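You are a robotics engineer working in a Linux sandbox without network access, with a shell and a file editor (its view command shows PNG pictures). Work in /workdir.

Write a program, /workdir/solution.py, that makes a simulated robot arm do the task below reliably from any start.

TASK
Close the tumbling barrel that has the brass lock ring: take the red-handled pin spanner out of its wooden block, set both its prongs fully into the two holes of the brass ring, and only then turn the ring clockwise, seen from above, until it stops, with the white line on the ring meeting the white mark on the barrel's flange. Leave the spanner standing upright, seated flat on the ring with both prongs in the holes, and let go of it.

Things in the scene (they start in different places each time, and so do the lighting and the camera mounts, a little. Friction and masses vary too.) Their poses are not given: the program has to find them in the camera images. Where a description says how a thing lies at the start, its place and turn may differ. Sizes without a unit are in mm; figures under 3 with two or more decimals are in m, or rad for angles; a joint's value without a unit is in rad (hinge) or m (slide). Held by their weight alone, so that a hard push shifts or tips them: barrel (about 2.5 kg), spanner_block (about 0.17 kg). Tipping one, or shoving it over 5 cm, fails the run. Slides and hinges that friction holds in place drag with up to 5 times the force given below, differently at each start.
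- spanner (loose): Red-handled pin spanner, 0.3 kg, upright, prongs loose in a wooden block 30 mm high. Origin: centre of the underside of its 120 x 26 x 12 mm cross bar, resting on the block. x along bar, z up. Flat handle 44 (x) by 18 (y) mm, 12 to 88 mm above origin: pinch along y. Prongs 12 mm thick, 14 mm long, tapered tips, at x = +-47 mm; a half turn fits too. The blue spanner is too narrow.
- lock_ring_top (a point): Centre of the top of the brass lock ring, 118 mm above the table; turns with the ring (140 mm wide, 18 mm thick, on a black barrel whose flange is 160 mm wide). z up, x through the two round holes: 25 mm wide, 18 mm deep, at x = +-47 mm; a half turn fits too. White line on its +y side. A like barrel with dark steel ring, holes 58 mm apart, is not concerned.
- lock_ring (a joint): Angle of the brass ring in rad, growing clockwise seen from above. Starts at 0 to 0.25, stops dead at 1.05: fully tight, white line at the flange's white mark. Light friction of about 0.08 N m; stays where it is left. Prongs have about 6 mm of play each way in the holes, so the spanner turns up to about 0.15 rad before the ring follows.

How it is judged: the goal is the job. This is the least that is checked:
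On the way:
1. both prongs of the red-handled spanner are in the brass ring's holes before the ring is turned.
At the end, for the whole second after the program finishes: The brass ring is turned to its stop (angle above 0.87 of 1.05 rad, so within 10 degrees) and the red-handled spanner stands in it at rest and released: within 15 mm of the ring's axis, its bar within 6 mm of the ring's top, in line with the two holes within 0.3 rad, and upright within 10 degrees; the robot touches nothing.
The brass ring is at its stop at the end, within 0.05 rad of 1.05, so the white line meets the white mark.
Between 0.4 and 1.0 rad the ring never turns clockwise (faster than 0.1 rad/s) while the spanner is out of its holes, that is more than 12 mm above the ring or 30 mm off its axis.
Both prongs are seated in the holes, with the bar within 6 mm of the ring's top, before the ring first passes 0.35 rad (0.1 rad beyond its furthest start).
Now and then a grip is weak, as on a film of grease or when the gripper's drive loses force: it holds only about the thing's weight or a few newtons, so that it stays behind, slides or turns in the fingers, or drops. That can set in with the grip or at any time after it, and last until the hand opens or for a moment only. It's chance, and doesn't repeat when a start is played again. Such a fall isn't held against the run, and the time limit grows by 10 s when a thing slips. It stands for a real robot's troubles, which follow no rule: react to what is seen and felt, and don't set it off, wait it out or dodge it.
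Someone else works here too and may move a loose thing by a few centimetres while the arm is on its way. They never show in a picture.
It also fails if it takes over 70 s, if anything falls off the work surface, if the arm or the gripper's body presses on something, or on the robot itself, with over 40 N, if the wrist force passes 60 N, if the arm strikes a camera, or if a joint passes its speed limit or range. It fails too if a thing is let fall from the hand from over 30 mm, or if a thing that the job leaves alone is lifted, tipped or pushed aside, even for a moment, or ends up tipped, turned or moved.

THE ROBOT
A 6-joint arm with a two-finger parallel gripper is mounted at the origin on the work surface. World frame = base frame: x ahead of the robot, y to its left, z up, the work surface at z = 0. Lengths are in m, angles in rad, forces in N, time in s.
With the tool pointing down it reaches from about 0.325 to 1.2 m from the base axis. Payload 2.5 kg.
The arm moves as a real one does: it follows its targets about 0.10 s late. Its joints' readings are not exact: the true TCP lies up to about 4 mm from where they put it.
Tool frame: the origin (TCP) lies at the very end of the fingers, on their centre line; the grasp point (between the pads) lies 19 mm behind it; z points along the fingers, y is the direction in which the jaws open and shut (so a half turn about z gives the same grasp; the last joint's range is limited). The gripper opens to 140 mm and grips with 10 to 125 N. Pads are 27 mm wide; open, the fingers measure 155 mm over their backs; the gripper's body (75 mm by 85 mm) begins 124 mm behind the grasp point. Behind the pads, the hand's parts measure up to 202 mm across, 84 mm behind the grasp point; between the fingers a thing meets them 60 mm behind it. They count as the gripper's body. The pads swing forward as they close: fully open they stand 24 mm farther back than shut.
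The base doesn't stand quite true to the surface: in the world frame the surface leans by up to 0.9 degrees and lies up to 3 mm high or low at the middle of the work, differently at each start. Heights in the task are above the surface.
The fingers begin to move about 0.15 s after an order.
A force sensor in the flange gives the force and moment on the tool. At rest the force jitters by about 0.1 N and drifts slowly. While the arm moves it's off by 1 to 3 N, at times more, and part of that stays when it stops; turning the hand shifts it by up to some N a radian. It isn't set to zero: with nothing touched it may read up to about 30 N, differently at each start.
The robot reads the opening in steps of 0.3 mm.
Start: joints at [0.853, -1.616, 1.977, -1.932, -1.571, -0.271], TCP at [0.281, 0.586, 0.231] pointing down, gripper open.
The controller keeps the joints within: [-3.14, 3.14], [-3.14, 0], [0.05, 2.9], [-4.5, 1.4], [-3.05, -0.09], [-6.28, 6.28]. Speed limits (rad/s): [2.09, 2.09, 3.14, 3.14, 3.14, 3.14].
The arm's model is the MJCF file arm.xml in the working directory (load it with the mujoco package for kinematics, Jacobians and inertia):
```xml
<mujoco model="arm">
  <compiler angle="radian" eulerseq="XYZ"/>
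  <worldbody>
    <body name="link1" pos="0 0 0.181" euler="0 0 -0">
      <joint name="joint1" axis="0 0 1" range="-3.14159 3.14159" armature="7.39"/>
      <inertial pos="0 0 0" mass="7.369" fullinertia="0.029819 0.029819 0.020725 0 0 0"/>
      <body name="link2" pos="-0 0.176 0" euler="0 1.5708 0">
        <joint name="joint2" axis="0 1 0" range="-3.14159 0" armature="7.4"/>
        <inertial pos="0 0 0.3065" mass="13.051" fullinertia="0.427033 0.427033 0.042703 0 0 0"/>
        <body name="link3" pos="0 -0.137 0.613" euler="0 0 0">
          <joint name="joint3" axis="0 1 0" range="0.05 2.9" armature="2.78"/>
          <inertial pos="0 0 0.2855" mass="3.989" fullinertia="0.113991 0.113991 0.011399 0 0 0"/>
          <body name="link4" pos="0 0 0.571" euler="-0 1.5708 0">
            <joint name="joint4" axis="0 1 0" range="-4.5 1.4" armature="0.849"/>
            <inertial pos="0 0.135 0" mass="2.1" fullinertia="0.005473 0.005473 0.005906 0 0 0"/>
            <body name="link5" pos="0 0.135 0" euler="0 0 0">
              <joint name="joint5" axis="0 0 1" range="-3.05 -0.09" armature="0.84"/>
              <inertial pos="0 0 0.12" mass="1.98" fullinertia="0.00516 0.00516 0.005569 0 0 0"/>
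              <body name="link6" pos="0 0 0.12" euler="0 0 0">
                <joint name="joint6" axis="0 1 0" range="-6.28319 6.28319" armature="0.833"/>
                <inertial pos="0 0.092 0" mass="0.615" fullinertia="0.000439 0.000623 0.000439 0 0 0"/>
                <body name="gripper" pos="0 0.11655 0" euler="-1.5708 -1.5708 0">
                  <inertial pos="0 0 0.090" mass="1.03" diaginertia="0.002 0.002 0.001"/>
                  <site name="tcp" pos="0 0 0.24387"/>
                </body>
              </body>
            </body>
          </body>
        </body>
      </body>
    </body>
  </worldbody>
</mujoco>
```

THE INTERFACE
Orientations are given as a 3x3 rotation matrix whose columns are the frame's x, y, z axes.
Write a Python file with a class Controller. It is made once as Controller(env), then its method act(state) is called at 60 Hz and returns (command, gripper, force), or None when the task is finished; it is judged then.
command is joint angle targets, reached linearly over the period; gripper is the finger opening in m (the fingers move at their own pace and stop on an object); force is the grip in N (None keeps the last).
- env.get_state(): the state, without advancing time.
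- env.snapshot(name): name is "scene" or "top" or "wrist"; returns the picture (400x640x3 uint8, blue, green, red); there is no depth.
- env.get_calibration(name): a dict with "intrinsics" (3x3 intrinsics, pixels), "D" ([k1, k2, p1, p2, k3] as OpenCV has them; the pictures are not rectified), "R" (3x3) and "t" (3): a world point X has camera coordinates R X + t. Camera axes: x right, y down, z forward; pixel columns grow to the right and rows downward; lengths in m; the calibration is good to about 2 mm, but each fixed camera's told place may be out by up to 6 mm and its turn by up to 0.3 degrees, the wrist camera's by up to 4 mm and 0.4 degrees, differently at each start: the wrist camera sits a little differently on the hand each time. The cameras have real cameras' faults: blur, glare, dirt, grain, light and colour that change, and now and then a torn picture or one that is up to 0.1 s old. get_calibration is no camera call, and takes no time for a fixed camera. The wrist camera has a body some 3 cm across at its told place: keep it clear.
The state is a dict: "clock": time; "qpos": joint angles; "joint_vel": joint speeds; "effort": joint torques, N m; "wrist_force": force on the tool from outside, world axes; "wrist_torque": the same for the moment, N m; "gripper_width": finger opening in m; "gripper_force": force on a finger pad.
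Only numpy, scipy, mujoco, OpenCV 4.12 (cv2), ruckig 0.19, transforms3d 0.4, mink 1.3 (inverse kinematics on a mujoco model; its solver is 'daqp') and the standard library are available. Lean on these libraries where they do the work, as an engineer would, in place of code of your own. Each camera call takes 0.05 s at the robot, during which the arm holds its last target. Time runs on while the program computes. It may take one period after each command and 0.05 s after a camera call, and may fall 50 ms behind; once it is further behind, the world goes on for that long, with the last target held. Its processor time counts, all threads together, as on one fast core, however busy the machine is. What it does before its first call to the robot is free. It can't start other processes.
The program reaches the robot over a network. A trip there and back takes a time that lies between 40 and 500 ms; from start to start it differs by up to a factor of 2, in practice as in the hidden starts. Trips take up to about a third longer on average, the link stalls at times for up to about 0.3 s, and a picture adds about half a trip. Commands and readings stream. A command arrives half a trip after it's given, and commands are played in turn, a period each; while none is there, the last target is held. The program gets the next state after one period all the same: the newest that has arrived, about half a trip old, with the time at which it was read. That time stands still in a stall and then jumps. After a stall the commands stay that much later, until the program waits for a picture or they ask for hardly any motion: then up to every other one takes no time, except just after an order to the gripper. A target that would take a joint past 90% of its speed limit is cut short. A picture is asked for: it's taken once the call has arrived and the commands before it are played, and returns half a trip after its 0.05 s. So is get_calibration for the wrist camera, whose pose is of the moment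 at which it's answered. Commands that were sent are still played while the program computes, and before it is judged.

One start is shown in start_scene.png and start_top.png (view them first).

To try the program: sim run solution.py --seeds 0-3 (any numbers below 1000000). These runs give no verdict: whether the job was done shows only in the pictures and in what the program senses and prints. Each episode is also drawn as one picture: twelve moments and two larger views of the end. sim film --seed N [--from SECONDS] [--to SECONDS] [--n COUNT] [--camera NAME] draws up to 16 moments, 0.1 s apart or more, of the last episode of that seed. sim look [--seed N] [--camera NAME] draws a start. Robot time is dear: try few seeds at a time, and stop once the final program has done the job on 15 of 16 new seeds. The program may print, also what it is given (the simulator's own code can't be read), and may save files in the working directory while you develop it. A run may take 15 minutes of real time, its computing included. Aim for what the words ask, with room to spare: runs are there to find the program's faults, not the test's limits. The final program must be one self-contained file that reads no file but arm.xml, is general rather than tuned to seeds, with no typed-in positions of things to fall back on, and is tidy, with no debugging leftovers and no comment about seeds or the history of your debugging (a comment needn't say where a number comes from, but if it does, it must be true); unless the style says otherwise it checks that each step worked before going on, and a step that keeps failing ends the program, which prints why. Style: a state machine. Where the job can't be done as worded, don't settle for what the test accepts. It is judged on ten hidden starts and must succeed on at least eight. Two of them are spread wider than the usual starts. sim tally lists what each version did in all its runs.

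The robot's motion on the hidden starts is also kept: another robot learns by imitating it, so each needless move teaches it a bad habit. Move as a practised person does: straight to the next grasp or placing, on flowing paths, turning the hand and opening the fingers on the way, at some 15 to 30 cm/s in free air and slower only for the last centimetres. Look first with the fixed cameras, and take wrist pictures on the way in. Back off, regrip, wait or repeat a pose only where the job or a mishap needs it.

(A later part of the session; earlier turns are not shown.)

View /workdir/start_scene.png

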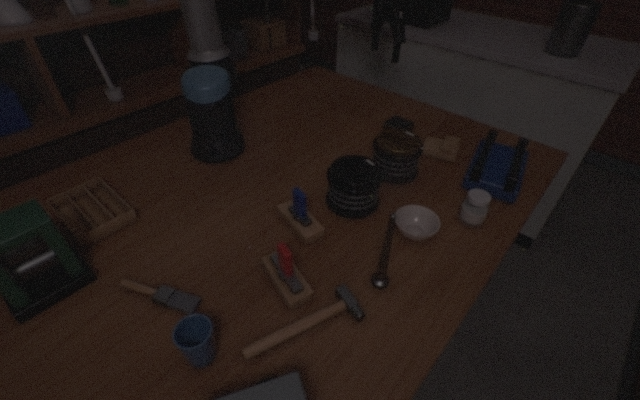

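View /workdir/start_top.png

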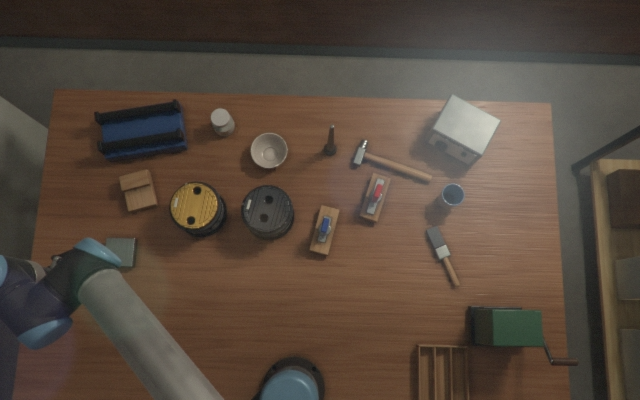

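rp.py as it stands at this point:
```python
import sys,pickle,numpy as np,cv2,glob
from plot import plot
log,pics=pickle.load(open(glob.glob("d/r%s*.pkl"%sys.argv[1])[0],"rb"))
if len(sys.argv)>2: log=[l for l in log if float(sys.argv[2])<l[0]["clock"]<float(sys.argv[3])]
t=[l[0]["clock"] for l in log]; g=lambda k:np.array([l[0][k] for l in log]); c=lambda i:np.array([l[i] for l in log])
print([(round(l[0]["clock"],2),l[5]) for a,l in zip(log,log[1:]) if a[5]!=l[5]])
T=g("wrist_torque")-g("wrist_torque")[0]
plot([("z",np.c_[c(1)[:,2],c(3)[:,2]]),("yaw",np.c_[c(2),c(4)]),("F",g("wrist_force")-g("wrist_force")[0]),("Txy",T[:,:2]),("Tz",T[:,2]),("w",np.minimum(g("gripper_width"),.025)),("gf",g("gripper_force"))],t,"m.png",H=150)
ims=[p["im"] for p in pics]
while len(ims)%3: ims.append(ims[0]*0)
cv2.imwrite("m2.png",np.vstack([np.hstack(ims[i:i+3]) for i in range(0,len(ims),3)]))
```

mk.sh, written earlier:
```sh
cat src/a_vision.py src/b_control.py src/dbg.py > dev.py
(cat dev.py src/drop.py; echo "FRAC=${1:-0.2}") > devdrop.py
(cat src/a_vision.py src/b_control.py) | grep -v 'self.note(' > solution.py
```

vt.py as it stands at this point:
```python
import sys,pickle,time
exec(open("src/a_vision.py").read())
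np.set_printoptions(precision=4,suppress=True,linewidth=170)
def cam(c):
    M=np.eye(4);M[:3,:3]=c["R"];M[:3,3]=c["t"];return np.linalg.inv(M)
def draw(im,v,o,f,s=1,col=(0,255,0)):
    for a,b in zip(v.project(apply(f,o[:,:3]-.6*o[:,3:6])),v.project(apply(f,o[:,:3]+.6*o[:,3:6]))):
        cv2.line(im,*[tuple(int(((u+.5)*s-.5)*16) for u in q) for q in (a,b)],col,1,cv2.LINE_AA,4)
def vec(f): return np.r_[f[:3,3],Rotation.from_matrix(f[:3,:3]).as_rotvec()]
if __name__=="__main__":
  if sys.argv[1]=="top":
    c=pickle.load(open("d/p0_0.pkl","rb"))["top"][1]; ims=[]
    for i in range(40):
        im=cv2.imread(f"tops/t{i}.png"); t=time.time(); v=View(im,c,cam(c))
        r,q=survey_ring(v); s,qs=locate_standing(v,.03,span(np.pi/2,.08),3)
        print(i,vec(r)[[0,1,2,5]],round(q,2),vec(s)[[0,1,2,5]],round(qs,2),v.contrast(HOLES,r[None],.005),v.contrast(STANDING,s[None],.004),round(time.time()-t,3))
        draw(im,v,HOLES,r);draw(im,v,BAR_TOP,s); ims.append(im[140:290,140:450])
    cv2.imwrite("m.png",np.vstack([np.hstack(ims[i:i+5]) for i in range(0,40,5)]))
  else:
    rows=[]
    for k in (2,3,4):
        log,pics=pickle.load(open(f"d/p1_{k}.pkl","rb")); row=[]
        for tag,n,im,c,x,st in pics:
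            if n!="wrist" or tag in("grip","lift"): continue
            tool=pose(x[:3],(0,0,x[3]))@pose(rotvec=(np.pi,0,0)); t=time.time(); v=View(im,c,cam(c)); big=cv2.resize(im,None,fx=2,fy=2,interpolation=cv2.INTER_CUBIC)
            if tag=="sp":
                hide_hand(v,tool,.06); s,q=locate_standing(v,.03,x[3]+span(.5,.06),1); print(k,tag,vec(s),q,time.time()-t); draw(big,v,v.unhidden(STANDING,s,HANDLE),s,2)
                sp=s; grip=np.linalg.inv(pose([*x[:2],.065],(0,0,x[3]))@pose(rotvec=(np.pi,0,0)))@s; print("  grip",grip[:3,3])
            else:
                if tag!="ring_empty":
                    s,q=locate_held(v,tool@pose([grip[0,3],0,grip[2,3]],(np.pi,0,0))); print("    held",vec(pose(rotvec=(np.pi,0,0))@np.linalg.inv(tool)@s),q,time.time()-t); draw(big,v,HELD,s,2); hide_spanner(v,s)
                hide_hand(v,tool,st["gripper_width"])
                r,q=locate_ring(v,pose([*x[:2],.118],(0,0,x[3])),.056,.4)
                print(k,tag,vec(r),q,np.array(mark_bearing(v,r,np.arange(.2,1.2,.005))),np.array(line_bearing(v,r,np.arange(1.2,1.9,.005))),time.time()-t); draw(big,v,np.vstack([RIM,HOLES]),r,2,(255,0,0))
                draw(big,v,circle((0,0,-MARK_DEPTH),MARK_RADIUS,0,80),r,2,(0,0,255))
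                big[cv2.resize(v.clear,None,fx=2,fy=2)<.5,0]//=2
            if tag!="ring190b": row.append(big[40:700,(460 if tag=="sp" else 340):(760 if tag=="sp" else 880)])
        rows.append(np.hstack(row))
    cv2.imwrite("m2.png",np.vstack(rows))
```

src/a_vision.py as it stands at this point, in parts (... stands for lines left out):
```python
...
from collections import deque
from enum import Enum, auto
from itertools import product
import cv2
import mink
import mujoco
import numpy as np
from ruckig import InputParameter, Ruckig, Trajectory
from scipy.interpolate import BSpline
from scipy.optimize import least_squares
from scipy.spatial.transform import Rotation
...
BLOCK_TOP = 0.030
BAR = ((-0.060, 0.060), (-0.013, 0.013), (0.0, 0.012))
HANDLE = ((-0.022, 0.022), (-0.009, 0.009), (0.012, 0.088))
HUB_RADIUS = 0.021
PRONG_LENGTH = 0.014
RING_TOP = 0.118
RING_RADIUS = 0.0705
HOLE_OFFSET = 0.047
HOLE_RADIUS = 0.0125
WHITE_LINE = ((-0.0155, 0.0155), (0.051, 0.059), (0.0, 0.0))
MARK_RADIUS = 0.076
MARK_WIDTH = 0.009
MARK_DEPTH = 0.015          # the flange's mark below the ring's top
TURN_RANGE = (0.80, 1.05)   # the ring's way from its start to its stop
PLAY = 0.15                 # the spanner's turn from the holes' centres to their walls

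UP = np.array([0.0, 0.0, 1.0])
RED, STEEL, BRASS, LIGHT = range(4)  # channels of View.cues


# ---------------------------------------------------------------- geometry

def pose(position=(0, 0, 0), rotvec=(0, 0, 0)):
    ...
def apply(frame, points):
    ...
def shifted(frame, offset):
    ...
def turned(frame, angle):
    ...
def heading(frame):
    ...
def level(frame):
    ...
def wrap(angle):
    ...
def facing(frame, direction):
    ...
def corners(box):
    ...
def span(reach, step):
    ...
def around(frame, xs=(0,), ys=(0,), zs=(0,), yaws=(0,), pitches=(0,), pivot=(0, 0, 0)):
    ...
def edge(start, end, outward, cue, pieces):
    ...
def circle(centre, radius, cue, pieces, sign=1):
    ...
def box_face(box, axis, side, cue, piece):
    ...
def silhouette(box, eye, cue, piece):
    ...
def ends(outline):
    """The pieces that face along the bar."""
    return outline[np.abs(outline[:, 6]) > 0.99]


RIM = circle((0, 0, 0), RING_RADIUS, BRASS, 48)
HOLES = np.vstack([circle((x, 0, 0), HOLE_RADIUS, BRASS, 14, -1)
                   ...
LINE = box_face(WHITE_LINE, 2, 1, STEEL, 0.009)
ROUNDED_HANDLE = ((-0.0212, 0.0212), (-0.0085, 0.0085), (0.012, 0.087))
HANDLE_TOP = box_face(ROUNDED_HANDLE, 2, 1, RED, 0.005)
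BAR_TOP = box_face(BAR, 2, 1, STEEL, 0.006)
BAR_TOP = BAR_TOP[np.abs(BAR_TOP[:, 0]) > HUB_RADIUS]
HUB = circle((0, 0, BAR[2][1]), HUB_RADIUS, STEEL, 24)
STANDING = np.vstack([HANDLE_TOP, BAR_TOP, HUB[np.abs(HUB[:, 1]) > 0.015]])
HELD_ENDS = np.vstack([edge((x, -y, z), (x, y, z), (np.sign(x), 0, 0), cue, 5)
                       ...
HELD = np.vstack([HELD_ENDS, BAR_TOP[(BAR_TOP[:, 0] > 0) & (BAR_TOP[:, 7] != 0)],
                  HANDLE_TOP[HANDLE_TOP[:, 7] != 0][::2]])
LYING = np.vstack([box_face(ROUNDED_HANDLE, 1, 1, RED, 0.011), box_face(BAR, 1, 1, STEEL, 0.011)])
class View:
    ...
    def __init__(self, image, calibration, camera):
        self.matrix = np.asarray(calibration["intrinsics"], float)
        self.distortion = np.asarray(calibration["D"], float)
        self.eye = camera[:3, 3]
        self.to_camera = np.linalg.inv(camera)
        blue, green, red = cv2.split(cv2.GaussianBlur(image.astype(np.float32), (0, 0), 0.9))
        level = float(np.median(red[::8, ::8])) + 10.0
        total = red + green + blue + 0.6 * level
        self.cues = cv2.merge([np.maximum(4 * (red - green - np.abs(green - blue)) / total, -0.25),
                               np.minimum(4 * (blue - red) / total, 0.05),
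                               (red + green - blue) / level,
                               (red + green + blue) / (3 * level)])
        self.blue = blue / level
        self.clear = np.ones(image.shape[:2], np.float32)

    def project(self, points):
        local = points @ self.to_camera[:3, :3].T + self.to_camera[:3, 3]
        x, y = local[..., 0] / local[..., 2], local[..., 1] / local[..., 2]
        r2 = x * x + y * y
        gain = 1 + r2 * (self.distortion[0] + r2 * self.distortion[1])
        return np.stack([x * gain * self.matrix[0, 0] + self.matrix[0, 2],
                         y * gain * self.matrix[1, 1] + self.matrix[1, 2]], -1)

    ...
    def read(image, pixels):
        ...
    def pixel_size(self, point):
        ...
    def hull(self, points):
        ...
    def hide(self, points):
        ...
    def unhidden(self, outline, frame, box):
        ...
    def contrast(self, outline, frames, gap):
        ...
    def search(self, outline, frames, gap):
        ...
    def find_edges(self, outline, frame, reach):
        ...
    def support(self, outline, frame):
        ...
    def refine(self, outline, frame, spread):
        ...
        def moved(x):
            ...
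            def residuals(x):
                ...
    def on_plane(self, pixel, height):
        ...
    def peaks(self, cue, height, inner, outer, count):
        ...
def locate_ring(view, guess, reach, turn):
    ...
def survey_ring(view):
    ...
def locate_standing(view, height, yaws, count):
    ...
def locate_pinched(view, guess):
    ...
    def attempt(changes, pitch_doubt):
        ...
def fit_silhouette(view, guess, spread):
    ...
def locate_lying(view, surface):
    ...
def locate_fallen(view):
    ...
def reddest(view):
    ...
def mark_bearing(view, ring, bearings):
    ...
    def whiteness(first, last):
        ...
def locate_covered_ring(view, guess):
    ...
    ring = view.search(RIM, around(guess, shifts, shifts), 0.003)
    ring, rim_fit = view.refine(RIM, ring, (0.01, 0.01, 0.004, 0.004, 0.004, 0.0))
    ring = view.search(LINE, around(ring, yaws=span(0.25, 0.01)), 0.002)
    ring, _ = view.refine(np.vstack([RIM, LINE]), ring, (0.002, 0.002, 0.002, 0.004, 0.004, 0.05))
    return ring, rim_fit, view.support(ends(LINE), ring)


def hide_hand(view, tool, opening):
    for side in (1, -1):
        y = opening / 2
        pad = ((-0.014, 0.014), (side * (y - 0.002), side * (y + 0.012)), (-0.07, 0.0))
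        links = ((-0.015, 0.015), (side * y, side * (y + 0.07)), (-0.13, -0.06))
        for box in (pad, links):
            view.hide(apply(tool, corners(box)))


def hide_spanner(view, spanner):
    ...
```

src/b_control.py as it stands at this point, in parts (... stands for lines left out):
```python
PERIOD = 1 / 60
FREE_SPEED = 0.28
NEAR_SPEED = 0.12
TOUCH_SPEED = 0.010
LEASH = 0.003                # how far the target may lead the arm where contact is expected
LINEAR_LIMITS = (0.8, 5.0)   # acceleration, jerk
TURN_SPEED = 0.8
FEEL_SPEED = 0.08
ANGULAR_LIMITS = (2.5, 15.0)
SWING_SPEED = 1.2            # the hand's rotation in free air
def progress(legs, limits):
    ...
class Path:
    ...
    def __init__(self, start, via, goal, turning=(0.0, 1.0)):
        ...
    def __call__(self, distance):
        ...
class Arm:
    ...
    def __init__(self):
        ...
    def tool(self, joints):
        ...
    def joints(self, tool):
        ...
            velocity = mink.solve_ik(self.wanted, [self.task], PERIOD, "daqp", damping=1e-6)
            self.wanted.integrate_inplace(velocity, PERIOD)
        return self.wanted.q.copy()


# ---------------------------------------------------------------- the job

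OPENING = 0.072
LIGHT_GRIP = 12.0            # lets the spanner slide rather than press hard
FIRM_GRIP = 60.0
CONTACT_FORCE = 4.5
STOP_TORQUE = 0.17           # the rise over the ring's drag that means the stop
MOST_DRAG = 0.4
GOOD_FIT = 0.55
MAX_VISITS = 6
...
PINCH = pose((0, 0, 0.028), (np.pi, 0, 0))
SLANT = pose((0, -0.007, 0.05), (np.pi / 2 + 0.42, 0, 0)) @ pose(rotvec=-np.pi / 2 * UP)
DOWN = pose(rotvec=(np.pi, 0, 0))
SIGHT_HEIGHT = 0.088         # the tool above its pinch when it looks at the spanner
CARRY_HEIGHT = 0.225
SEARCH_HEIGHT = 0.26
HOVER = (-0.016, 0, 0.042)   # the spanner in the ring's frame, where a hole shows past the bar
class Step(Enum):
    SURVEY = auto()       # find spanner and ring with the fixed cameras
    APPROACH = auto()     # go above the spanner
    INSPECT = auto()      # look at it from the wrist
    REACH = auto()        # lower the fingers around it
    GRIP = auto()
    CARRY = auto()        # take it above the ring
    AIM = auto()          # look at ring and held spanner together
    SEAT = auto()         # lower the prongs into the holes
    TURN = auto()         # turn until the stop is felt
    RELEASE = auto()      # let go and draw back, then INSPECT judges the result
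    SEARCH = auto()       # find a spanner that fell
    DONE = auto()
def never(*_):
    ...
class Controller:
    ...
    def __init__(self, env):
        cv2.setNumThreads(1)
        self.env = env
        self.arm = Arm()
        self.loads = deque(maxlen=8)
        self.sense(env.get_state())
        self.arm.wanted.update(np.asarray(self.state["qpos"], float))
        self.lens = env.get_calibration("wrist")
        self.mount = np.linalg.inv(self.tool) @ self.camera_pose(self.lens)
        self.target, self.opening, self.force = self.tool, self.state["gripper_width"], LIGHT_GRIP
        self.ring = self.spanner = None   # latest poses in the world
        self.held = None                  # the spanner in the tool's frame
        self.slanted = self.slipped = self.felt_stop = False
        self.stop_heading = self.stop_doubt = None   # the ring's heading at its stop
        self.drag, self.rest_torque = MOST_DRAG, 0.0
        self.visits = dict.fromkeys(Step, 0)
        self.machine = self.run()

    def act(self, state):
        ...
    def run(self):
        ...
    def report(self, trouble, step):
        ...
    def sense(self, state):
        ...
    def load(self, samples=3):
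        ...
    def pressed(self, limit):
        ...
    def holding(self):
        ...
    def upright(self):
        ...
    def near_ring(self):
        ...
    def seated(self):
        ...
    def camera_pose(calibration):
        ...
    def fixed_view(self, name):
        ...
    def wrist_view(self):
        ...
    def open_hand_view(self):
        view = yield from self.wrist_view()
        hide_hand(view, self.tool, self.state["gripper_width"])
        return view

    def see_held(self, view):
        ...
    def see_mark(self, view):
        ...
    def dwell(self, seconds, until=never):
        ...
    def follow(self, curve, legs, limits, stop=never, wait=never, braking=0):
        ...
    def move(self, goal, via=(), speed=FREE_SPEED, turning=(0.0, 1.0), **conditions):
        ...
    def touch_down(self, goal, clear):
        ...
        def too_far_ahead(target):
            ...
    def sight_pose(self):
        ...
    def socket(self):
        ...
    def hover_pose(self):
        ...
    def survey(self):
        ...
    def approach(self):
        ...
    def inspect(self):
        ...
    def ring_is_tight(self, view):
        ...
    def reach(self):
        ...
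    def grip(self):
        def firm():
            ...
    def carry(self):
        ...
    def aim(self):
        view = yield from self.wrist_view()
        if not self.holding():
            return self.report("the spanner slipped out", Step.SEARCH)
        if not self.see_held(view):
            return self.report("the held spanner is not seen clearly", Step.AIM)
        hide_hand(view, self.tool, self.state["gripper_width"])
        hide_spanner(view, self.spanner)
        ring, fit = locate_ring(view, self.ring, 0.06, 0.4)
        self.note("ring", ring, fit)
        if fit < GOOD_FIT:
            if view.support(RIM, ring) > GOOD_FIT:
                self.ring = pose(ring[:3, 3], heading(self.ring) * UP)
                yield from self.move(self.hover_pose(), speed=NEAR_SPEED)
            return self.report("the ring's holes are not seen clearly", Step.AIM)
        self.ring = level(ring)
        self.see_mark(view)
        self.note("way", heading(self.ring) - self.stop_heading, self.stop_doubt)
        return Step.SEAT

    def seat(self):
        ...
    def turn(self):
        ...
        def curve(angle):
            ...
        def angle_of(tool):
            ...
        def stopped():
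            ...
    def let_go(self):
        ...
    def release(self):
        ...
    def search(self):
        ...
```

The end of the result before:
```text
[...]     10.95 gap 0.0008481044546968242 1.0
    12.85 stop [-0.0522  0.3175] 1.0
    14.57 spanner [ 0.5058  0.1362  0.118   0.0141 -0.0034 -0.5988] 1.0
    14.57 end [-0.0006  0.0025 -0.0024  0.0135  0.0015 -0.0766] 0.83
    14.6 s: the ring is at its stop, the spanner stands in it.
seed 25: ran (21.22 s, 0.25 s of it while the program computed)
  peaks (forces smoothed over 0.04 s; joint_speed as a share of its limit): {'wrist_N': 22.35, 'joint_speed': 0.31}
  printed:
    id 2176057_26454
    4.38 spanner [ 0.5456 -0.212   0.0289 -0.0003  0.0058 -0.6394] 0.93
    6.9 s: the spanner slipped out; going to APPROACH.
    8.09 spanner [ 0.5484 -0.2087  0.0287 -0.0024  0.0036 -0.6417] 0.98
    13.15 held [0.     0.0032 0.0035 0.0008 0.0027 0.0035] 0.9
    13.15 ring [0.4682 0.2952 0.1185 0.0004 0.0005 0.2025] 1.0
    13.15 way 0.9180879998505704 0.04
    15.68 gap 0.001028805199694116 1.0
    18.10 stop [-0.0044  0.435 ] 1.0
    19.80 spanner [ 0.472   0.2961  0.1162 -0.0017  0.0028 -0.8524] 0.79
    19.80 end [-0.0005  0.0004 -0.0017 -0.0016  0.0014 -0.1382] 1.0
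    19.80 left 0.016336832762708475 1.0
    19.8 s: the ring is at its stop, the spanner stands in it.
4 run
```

```bash
cd /workdir; python rp.py 2176056_26451 5 11; cp m.png m3.png;  python rp.py 2176057_26450 8 15
```

View /workdir/m.png

View /workdir/m2.png

View /workdir/m3.png

```text
[(5.4, 'GRIP'), (5.92, 'CARRY'), (6.85, 'APPROACH'), (7.62, 'INSPECT'), (7.78, 'REACH'), (9.14, 'GRIP'), (9.65, 'CARRY')]
[(8.15, 'SEAT'), (10.95, 'TURN'), (13.32, 'RELEASE'), (14.17, 'INSPECT')]
```

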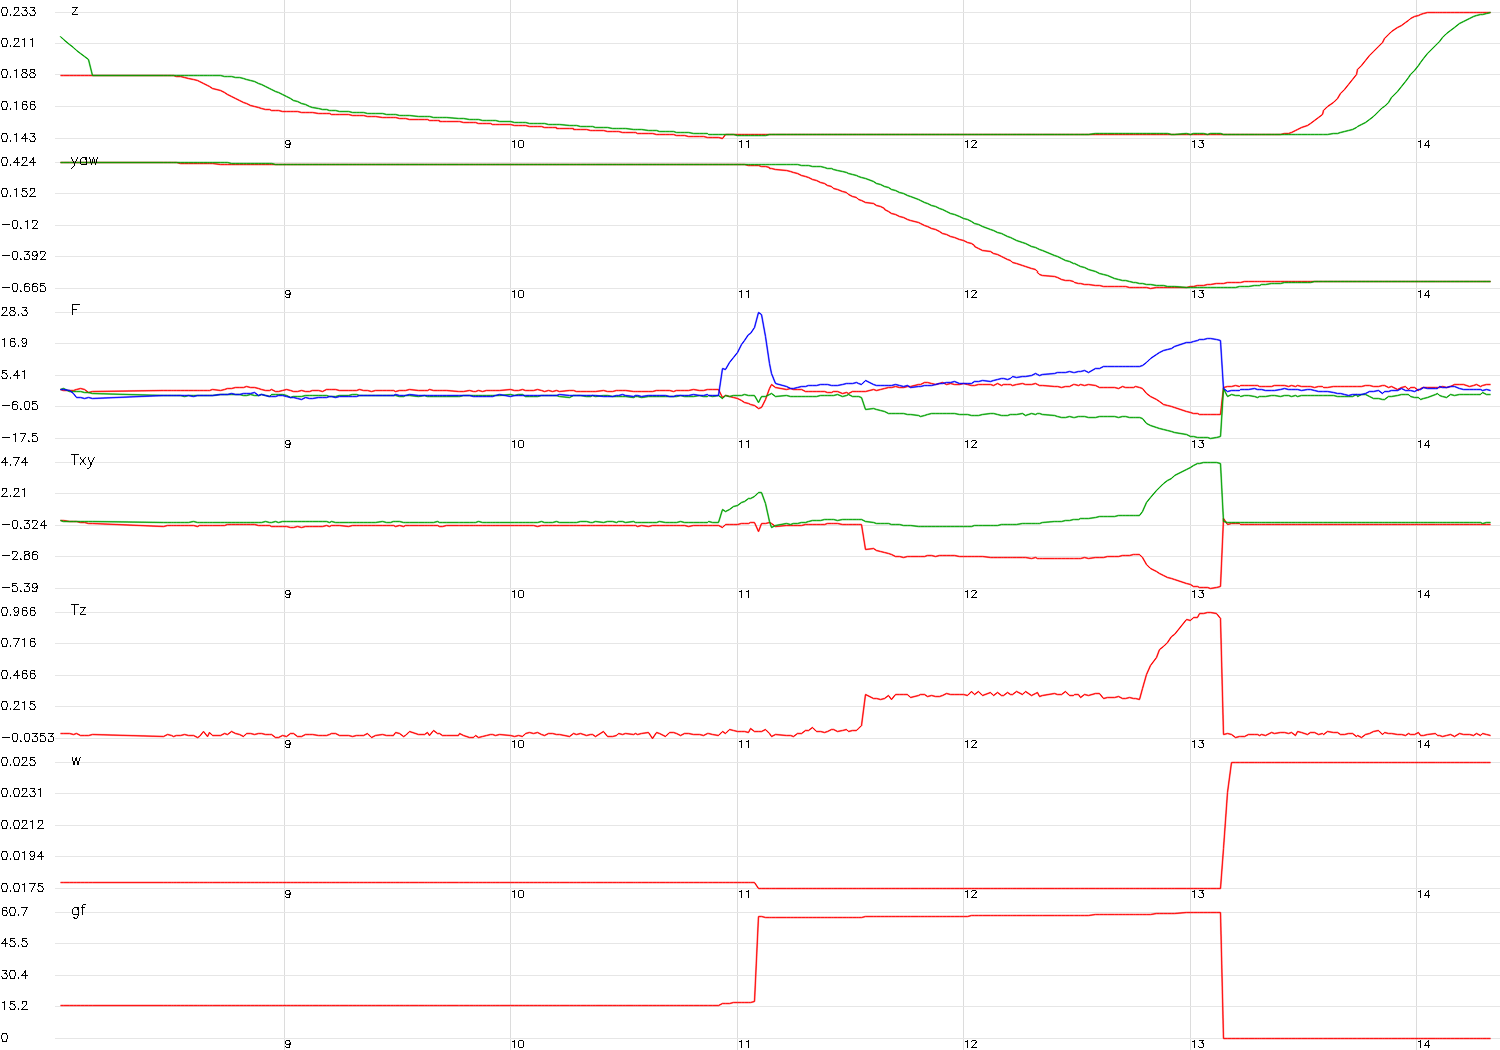

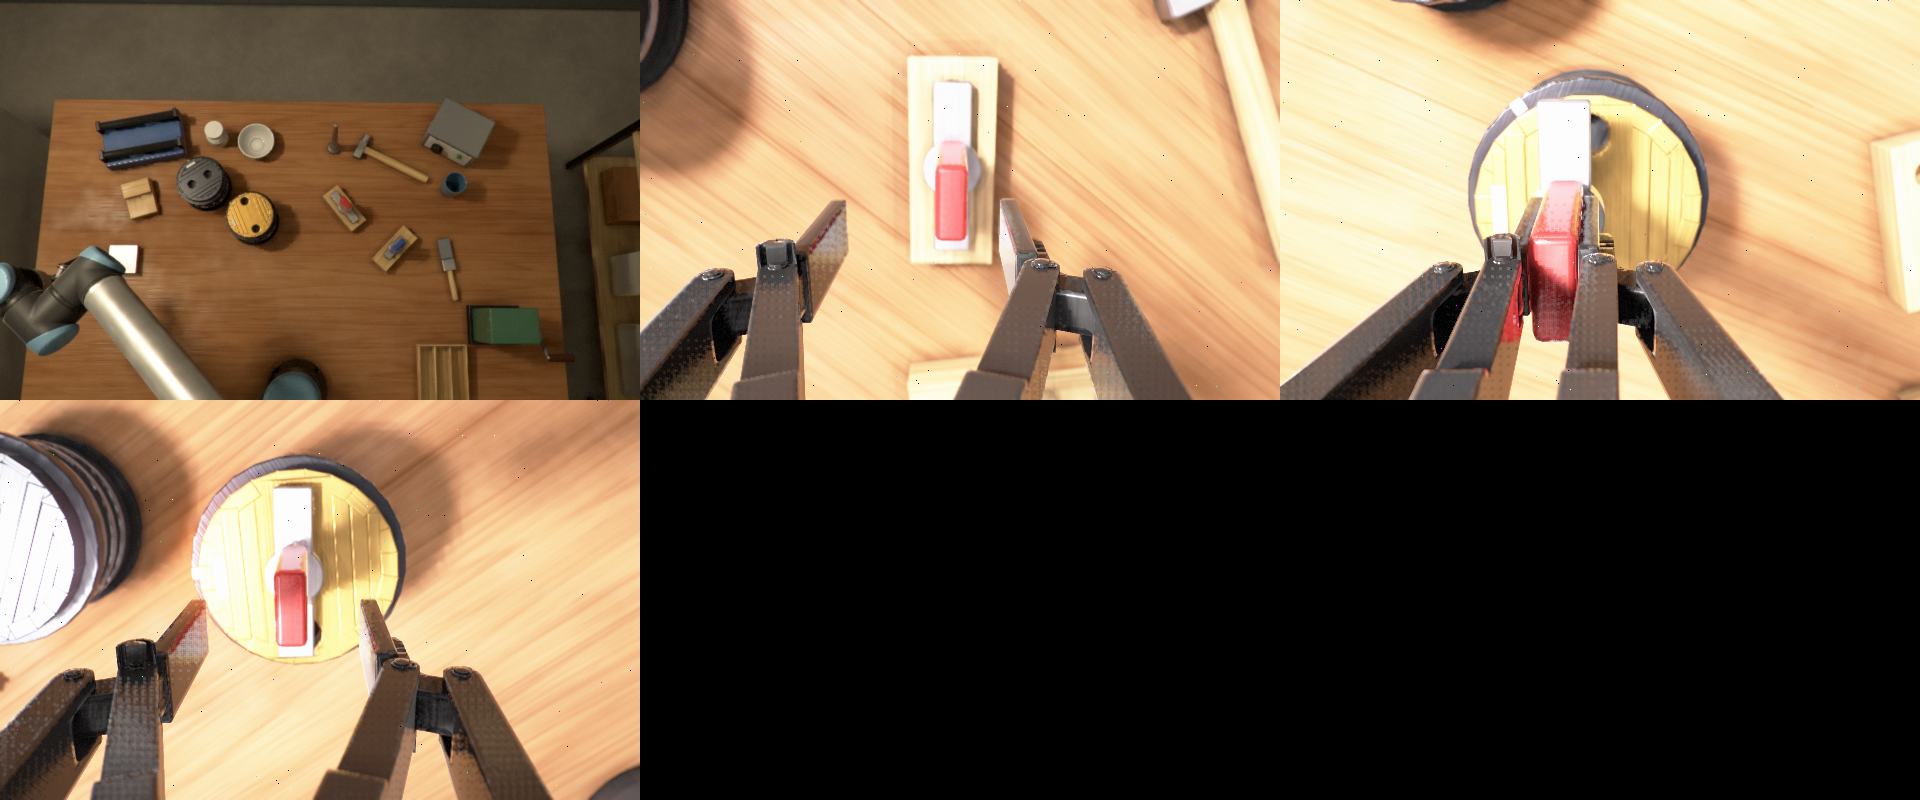

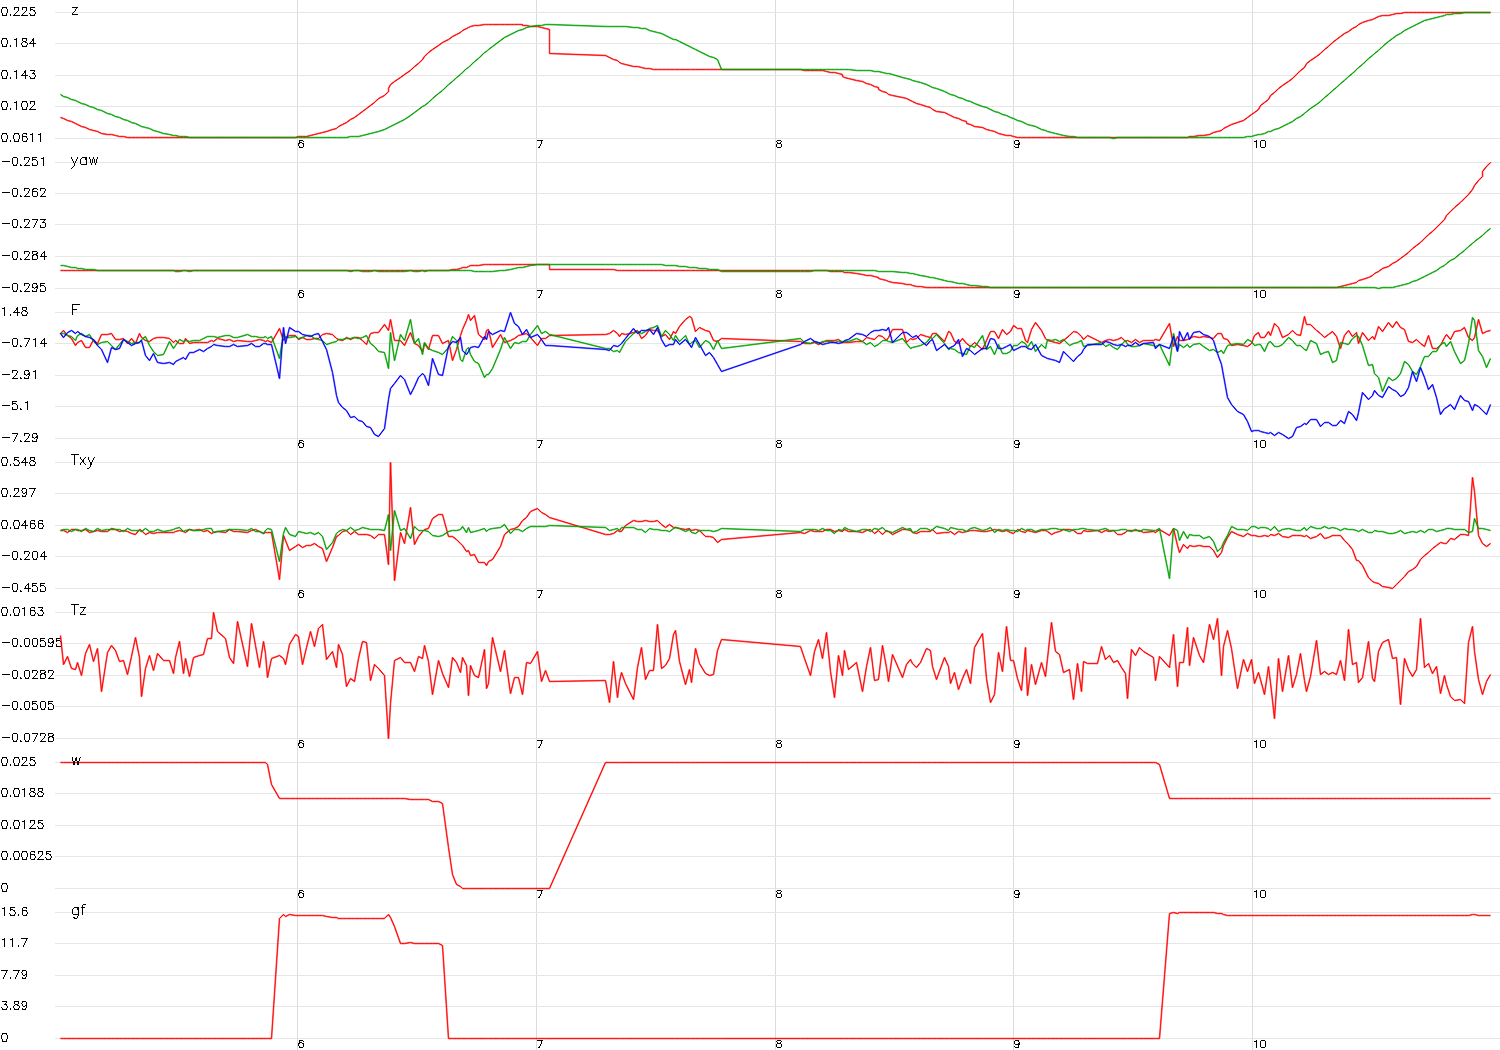

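```bash
cd /workdir; python - <<'E'
s=open("src/a_vision.py").read()
s=s.replace('''def hide_hand(''','''def locate_fingers(view, tool, opening):
    """Where the open fingers show, as a shift in the tool's frame, and how well they fit."""
    front, tip, rows = PAD_FRONT, -PAD_SETBACK, []
    for side in (1, -1):
        inner, outer = side * opening / 2, side * (opening / 2 + PAD_THICKNESS)
        rows += [edge((front, inner, tip), (front, outer, tip), (-1, 0, 0), LIGHT, 5),
                 edge((front, inner, tip), (-front, inner, tip), (0, side, 0), LIGHT, 3),
                 edge((front, outer, tip), (front, outer, tip - 0.03), (0, -side, 0), LIGHT, 4)]
    outline, shifts = np.vstack(rows), span(0.006, 0.0006)
    found = view.search(outline, tool @ around(pose(), shifts, shifts), 0.001)
    found, fit = view.refine(outline, found, (0.002, 0.002, 0, 0, 0, 0.005))
    return (np.linalg.inv(tool) @ found)[:3, 3], min(fit, view.support(ends(outline), found))


def hide_hand(''')
s=s.replace('''UP = np.array''','''# The finger pads at the working opening.
OPENING = 0.072
PAD_FRONT = 0.011
PAD_THICKNESS = 0.007
PAD_SETBACK = 0.005

UP = np.array''').replace('"""The pieces that face along the bar."""','"""The pieces that face along x."""')
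open("src/a_vision.py","w").write(s)
s=open("src/b_control.py").read().replace("OPENING = 0.072\n","")
open("src/b_control.py","w").write(s)
E
cat > gt.py <<'E'
exec(open("vt.py").read().split("if __name__")[0])
import glob
ims=[];A=[]
for f in sorted(glob.glob("d/r*.pkl")):
    log,pics=pickle.load(open(f,"rb")); o=[]
    for p in pics:
        if p["name"]!="wrist": continue
        v=View(p["im"],p["cal"],p["tool"]@p["mount"])
        if p["st"]["gripper_width"]>.07:
            d,q=locate_fingers(v,p["tool"],p["st"]["gripper_width"]); o.append((*(d[:2]*1000).round(1).tolist(),round(float(q),2)))
            if len(o)==1: A.append(d)
        else:
            s,q=locate_pinched(v,p["tool"]@p["held"]); o.append(round(float((np.linalg.inv(p["tool"])@s)[1,3]*1000),1))
    print(f[3:10],o)
print(np.mean(A,0),np.median(A,0),np.std(A,0))
E
python gt.py
```

```text
2167546 [(-0.4, -3.6, 0.75), -3.8]
2167547 [(-1.2, 0.2, 0.58), 0.1]
2167547 [(-1.0, 0.1, 0.75), 0.1]
2167547 [(0.7, -1.8, 0.58), -1.0]
2167854 [(5.1, 0.2, 0.92), 0.1, (5.1, 0.2, 1.0)]
2167855 [(0.4, -2.4, 0.67), -1.6, (0.7, -1.0, 0.75)]
2167856 [(3.1, -0.7, 1.0), -0.9, (3.0, -0.8, 0.92)]
2167856 [(0.6, 0.6, 0.83), 0.1, (0.6, 0.5, 0.71)]
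2168880 [(2.0, 0.8, 0.83), (1.8, 0.9, 1.0)]
2168880 [(-0.1, -3.4, 0.88), (-0.1, -3.5, 0.92)]
2168882 [(-1.0, 0.8, 1.0), (-1.0, 0.8, 1.0)]
2168884 [(0.4, -1.7, 0.88), (0.6, -1.9, 0.96)]
2169035 [(2.3, -1.4, 0.67), (1.7, -0.8, 0.79)]
2169050 [(1.3, 2.0, 0.46), (1.4, 1.0, 0.71)]
2170549 [(0.0, 0.1, 0.83), 0.1, (-0.3, 0.2, 0.67)]
2170549 [(-0.9, -1.1, 0.6), -1.2, (-1.6, -0.7, 0.62)]
2170550 [(1.2, -4.6, 0.71), -4.6, (0.5, -6.1, 0.67)]
2170550 [(3.4, -2.1, 0.67), -1.0, (3.5, -1.1, 0.92)]
2170761 [(-1.4, 0.4, 0.58), -0.1, (-1.6, 0.4, 0.83)]
2170776 [(1.2, -2.9, 1.0), (1.2, -2.9, 1.0), -3.1, (0.9, -2.8, 0.92)]
2170790 [(1.1, -0.6, 0.88), -0.5, (0.8, -0.4, 0.79)]
2170803 [(2.6, -0.4, 1.0), -0.5, (2.8, -0.6, 0.75)]
2176056 [(-0.9, 0.5, 0.75), (-1.0, 0.5, 0.67), 0.0, (-1.1, -1.7, 0.67)]
2176057 [(4.8, -4.2, 0.62), -4.2, (5.3, -4.0, 0.92)]
2176057 [(-0.1, -3.6, 0.92), (-0.2, -3.6, 0.88), -3.2, (-0.2, -3.7, 0.83)]
2176060 [(0.6, -0.1, 0.88), 0.0, (0.9, 4.7, 0.33)]
[ 0.0009 -0.0011 -0.    ] [ 0.0006 -0.0006  0.    ] [0.0017 0.0017 0.    ]
```

```bash
cd /workdir; python - <<'E'
s=open("src/a_vision.py").read()
s=s.replace("PAD_FRONT = 0.011\n","PAD_FRONT = 0.0117\n")
s=s.replace('''        self.eye = camera[:3, 3]
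        self.to_camera = np.linalg.inv(camera)
''','''        self.place(camera)
''').replace('''    def project(self''','''    def place(self, camera):
        self.eye, self.to_camera = camera[:3, 3], np.linalg.inv(camera)

    def project(self''')
open("src/a_vision.py","w").write(s)
s=open("src/b_control.py").read()
s=s.replace('''        view = yield from self.wrist_view()
        hide_hand(view, self.tool, self.state["gripper_width"])
        return view
''','''        """A wrist picture; the first that shows the fingertips well also corrects the camera's mount."""
        view = yield from self.wrist_view()
        if not self.mount_corrected:
            shift, fit = locate_fingers(view, self.tool, self.state["gripper_width"])
            self.note("mount", shift, fit)
            if fit > GOOD_FIT:
                self.mount, self.mount_corrected = shifted(self.mount, -shift), True
                view.place(self.tool @ self.mount)
        hide_hand(view, self.tool, self.state["gripper_width"])
        return view
''').replace("self.slanted = self.slipped = self.felt_stop = False","self.mount_corrected = self.slanted = self.slipped = self.felt_stop = False")
open("src/b_control.py","w").write(s)
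E
sh mk.sh 0.12; sim run devdrop.py --seeds 26-29 | tee out.txt
```

```text
seed 26: ran (45.0 s, 3.57 s of it while the program computed)
  peaks (forces smoothed over 0.04 s; joint_speed as a share of its limit): {'wrist_N': 21.15, 'joint_speed': 0.52}
  printed:
    id 2177422_29986
    5.17 mount [-0.0023 -0.0021 -0.    ] 0.83
    5.17 spanner [ 0.4864 -0.409   0.0261 -0.0022  0.0042  0.3888] 1.0
    8.5 s: the spanner slipped out; going to SEARCH.
    9.62 fallen [ 0.458  -0.2231  0.0203  0.1946 -1.9473 -1.8308] 0.7
    12.62 spanner [ 0.4624 -0.2199  0.0345  0.44   -2.0734 -1.9911] 0.67
    16.5 s: the fingers met something; going to RELEASE.
    18.82 spanner [ 0.4623 -0.2196  0.0337  0.4658 -2.0845 -2.0117] 0.68
    22.8 s: the fingers met something; going to RELEASE.
    25.18 spanner [ 0.4625 -0.2197  0.0325  0.4528 -2.0571 -2.028 ] 0.7
    29.3 s: the fingers met something; going to RELEASE.
    31.68 spanner [ 0.4625 -0.2199  0.0338  0.4574 -2.0706 -2.0184] 0.69
    36.0 s: the fingers met something; going to RELEASE.
    38.31 spanner [ 0.4625 -0.2197  0.0329  0.4553 -2.0684 -2.0191] 0.68
    42.6 s: the fingers met something; going to RELEASE.
    Giving up: APPROACH keeps failing.
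seed 27: ran (23.01 s, 1.27 s of it while the program computed)
  peaks (forces smoothed over 0.04 s; joint_speed as a share of its limit): {'wrist_N': 21.94, 'joint_speed': 0.32}; upsets: ['barrel was moved 32 mm at 2.4 s']
  printed:
    id 2177422_29985
    3.67 mount [ 0.0016  0.002  -0.    ] 1.0
    3.67 spanner [ 0.454  -0.0307  0.0283  0.0037 -0.0055  0.2751] 1.0
    6.5 s: the spanner slipped out; going to SEARCH.
    7.53 fallen [ 0.4946 -0.0293  0.0194 -0.0191 -0.0346  0.0205] 0.37
    8.9 s: the spanner is not recognised standing or lying flat; going to SEARCH.
    9.28 fallen [ 0.455  -0.0336  0.025   0.0048 -0.0177  0.2883] 1.0
    11.12 spanner [ 0.4554 -0.0332  0.028   0.0029 -0.0051  0.2908] 0.98
    14.82 held [-0.0001 -0.0001  0.0038 -0.0001  0.0003 -0.0002] 0.93
    14.82 ring [0.5632 0.1539 0.1203 0.0002 0.0001 0.2124] 1.0
    14.82 way 0.9828431685627079 0.04
    17.24 gap 0.0022743258627471175 1.0
    19.82 stop [-0.0076  0.3899] 1.0
    21.60 spanner [ 0.5635  0.1537  0.1196  0.0059 -0.0004 -0.9176] 0.97
    21.60 end [ 0.0012 -0.0007 -0.0019  0.0052  0.0014 -0.141 ] 1.0
    21.60 left 0.013880696185150754 1.0
    21.6 s: the ring is at its stop, the spanner stands in it.
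seed 28: stopped at 70.00 s: out of time (70.0 s, 1.76 s of it while the program computed)
  peaks (forces smoothed over 0.04 s; joint_speed as a share of its limit): {'wrist_N': 45.4, 'joint_speed': 0.39}
  printed:
    id 2177423_29988
    4.39 mount [ 0.0037 -0.0026  0.    ] 0.5
    4.39 spanner [ 0.5588 -0.2254  0.0279 -0.0019 -0.0058  0.4098] 0.98
    7.6 s: the spanner slipped out; going to SEARCH.
    8.56 mount [ 0.0037 -0.0025  0.    ] 0.5
    8.56 fallen [ 0.5812 -0.0878  0.0228  1.6554 -0.0233  0.0519] 0.7
    11.69 mount [ 0.0037 -0.0023 -0.    ] 1.0
    11.69 spanner [ 0.5787 -0.0848  0.021   1.6927  0.007   0.0264] 0.61
    23.90 held [-0.0006  0.001  -0.0006  0.086  -0.0058  0.0236] 0.62
    23.90 ring [ 0.4939  0.3499  0.1182  0.0005  0.0002 -0.2169] 0.75
    23.90 way 0.9113286730600095 0.15
    31.40 gap 0.01032906391806665 1.0
    31.85 held [ 0.0007  0.0005 -0.0006 -0.0492  0.0089 -0.0123] 0.57
    38.4 s: the prongs missed the holes; going to AIM.
    38.82 held [-0.0007 -0.0003  0.0005  0.0448 -0.0094  0.0217] 0.69
    38.82 ring [ 0.4938  0.3501  0.1184  0.0006  0.0002 -0.2232] 0.55
    39.0 s: the ring's holes are not seen clearly; going to AIM.
    39.30 held [-0.0003 -0.0011 -0.0004  0.0012  0.0022  0.0027] 0.69
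    39.30 ring [ 0.4937  0.35    0.1187  0.0006  0.0004 -0.2202] 0.73
    39.30 way 0.9080185956589307 0.15
    46.71 gap 0.00955430410953606 1.0
    47.11 held [ 0.0008  0.0016 -0.     -0.0264  0.0025  0.0028] 0.57
    53.7 s: the prongs missed the holes; going to AIM.
    54.11 held [-0.0003  0.0002  0.0006  0.0295 -0.0059  0.0063] 0.76
    54.11 ring [ 0.4938  0.3501  0.1186  0.0007  0.0004 -0.2277] 0.73
    54.11 way 0.9005730759829018 0.15
    61.43 gap 0.01034583826019006 1.0
    61.81 held [ 0.0002 -0.0002 -0.0006 -0.0341  0.0071  0.0036] 0.58
    68.4 s: the prongs missed the holes; going to AIM.
    68.75 held [-0.0003 -0.      0.0005  0.035  -0.0066  0.0001] 0.74
    68.75 ring [ 0.4938  0.35    0.1185  0.0008  0.0004 -0.225 ] 0.73
    68.75 way 0.9032744549745466 0.15
seed 29: ran (38.21 s, 3.73 s of it while the program computed)
  peaks (forces smoothed over 0.04 s; joint_speed as a share of its limit): {'wrist_N': 23.93, 'joint_speed': 0.51}
  printed:
    id 2177422_29991
    5.00 mount [-0.0019 -0.0009  0.    ] 0.71
    5.00 spanner [ 0.5101 -0.3531  0.0331 -0.0111  0.0016  0.4536] 0.92
    8.1 s: the spanner slipped out; going to SEARCH.
    9.34 fallen [ 0.4616 -0.2076  0.0099  0.6149 -2.016  -1.9782] 0.78
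    12.51 spanner [ 0.4659 -0.1988  0.0351  0.4296 -1.9486 -1.8803] 0.84
    14.9 s: the fingers met something; going to RELEASE.
    17.20 spanner [ 0.466  -0.1993  0.037   0.5167 -1.9809 -1.9178] 0.74
    20.4 s: the fingers met something; going to RELEASE.
    22.68 spanner [ 0.4666 -0.1993  0.0354  0.3927 -1.923  -1.8631] 0.82
    25.0 s: the fingers met something; going to RELEASE.
    27.32 spanner [ 0.4657 -0.1993  0.0381  0.5305 -2.0132 -1.9044] 0.77
    30.3 s: the fingers met something; going to RELEASE.
    32.58 spanner [ 0.4657 -0.1995  0.0391  0.5169 -2.0109 -1.8894] 0.78
    35.9 s: the fingers met something; going to RELEASE.
    Giving up: APPROACH keeps failing.
seed 26 drawn, picture: /workdir/pics/film_35_26.png
seed 27 drawn, picture: /workdir/pics/film_35_27.png
seed 28 drawn, picture: /workdir/pics/film_35_28.png
seed 29 drawn, picture: /workdir/pics/film_35_29.png
4 run
```

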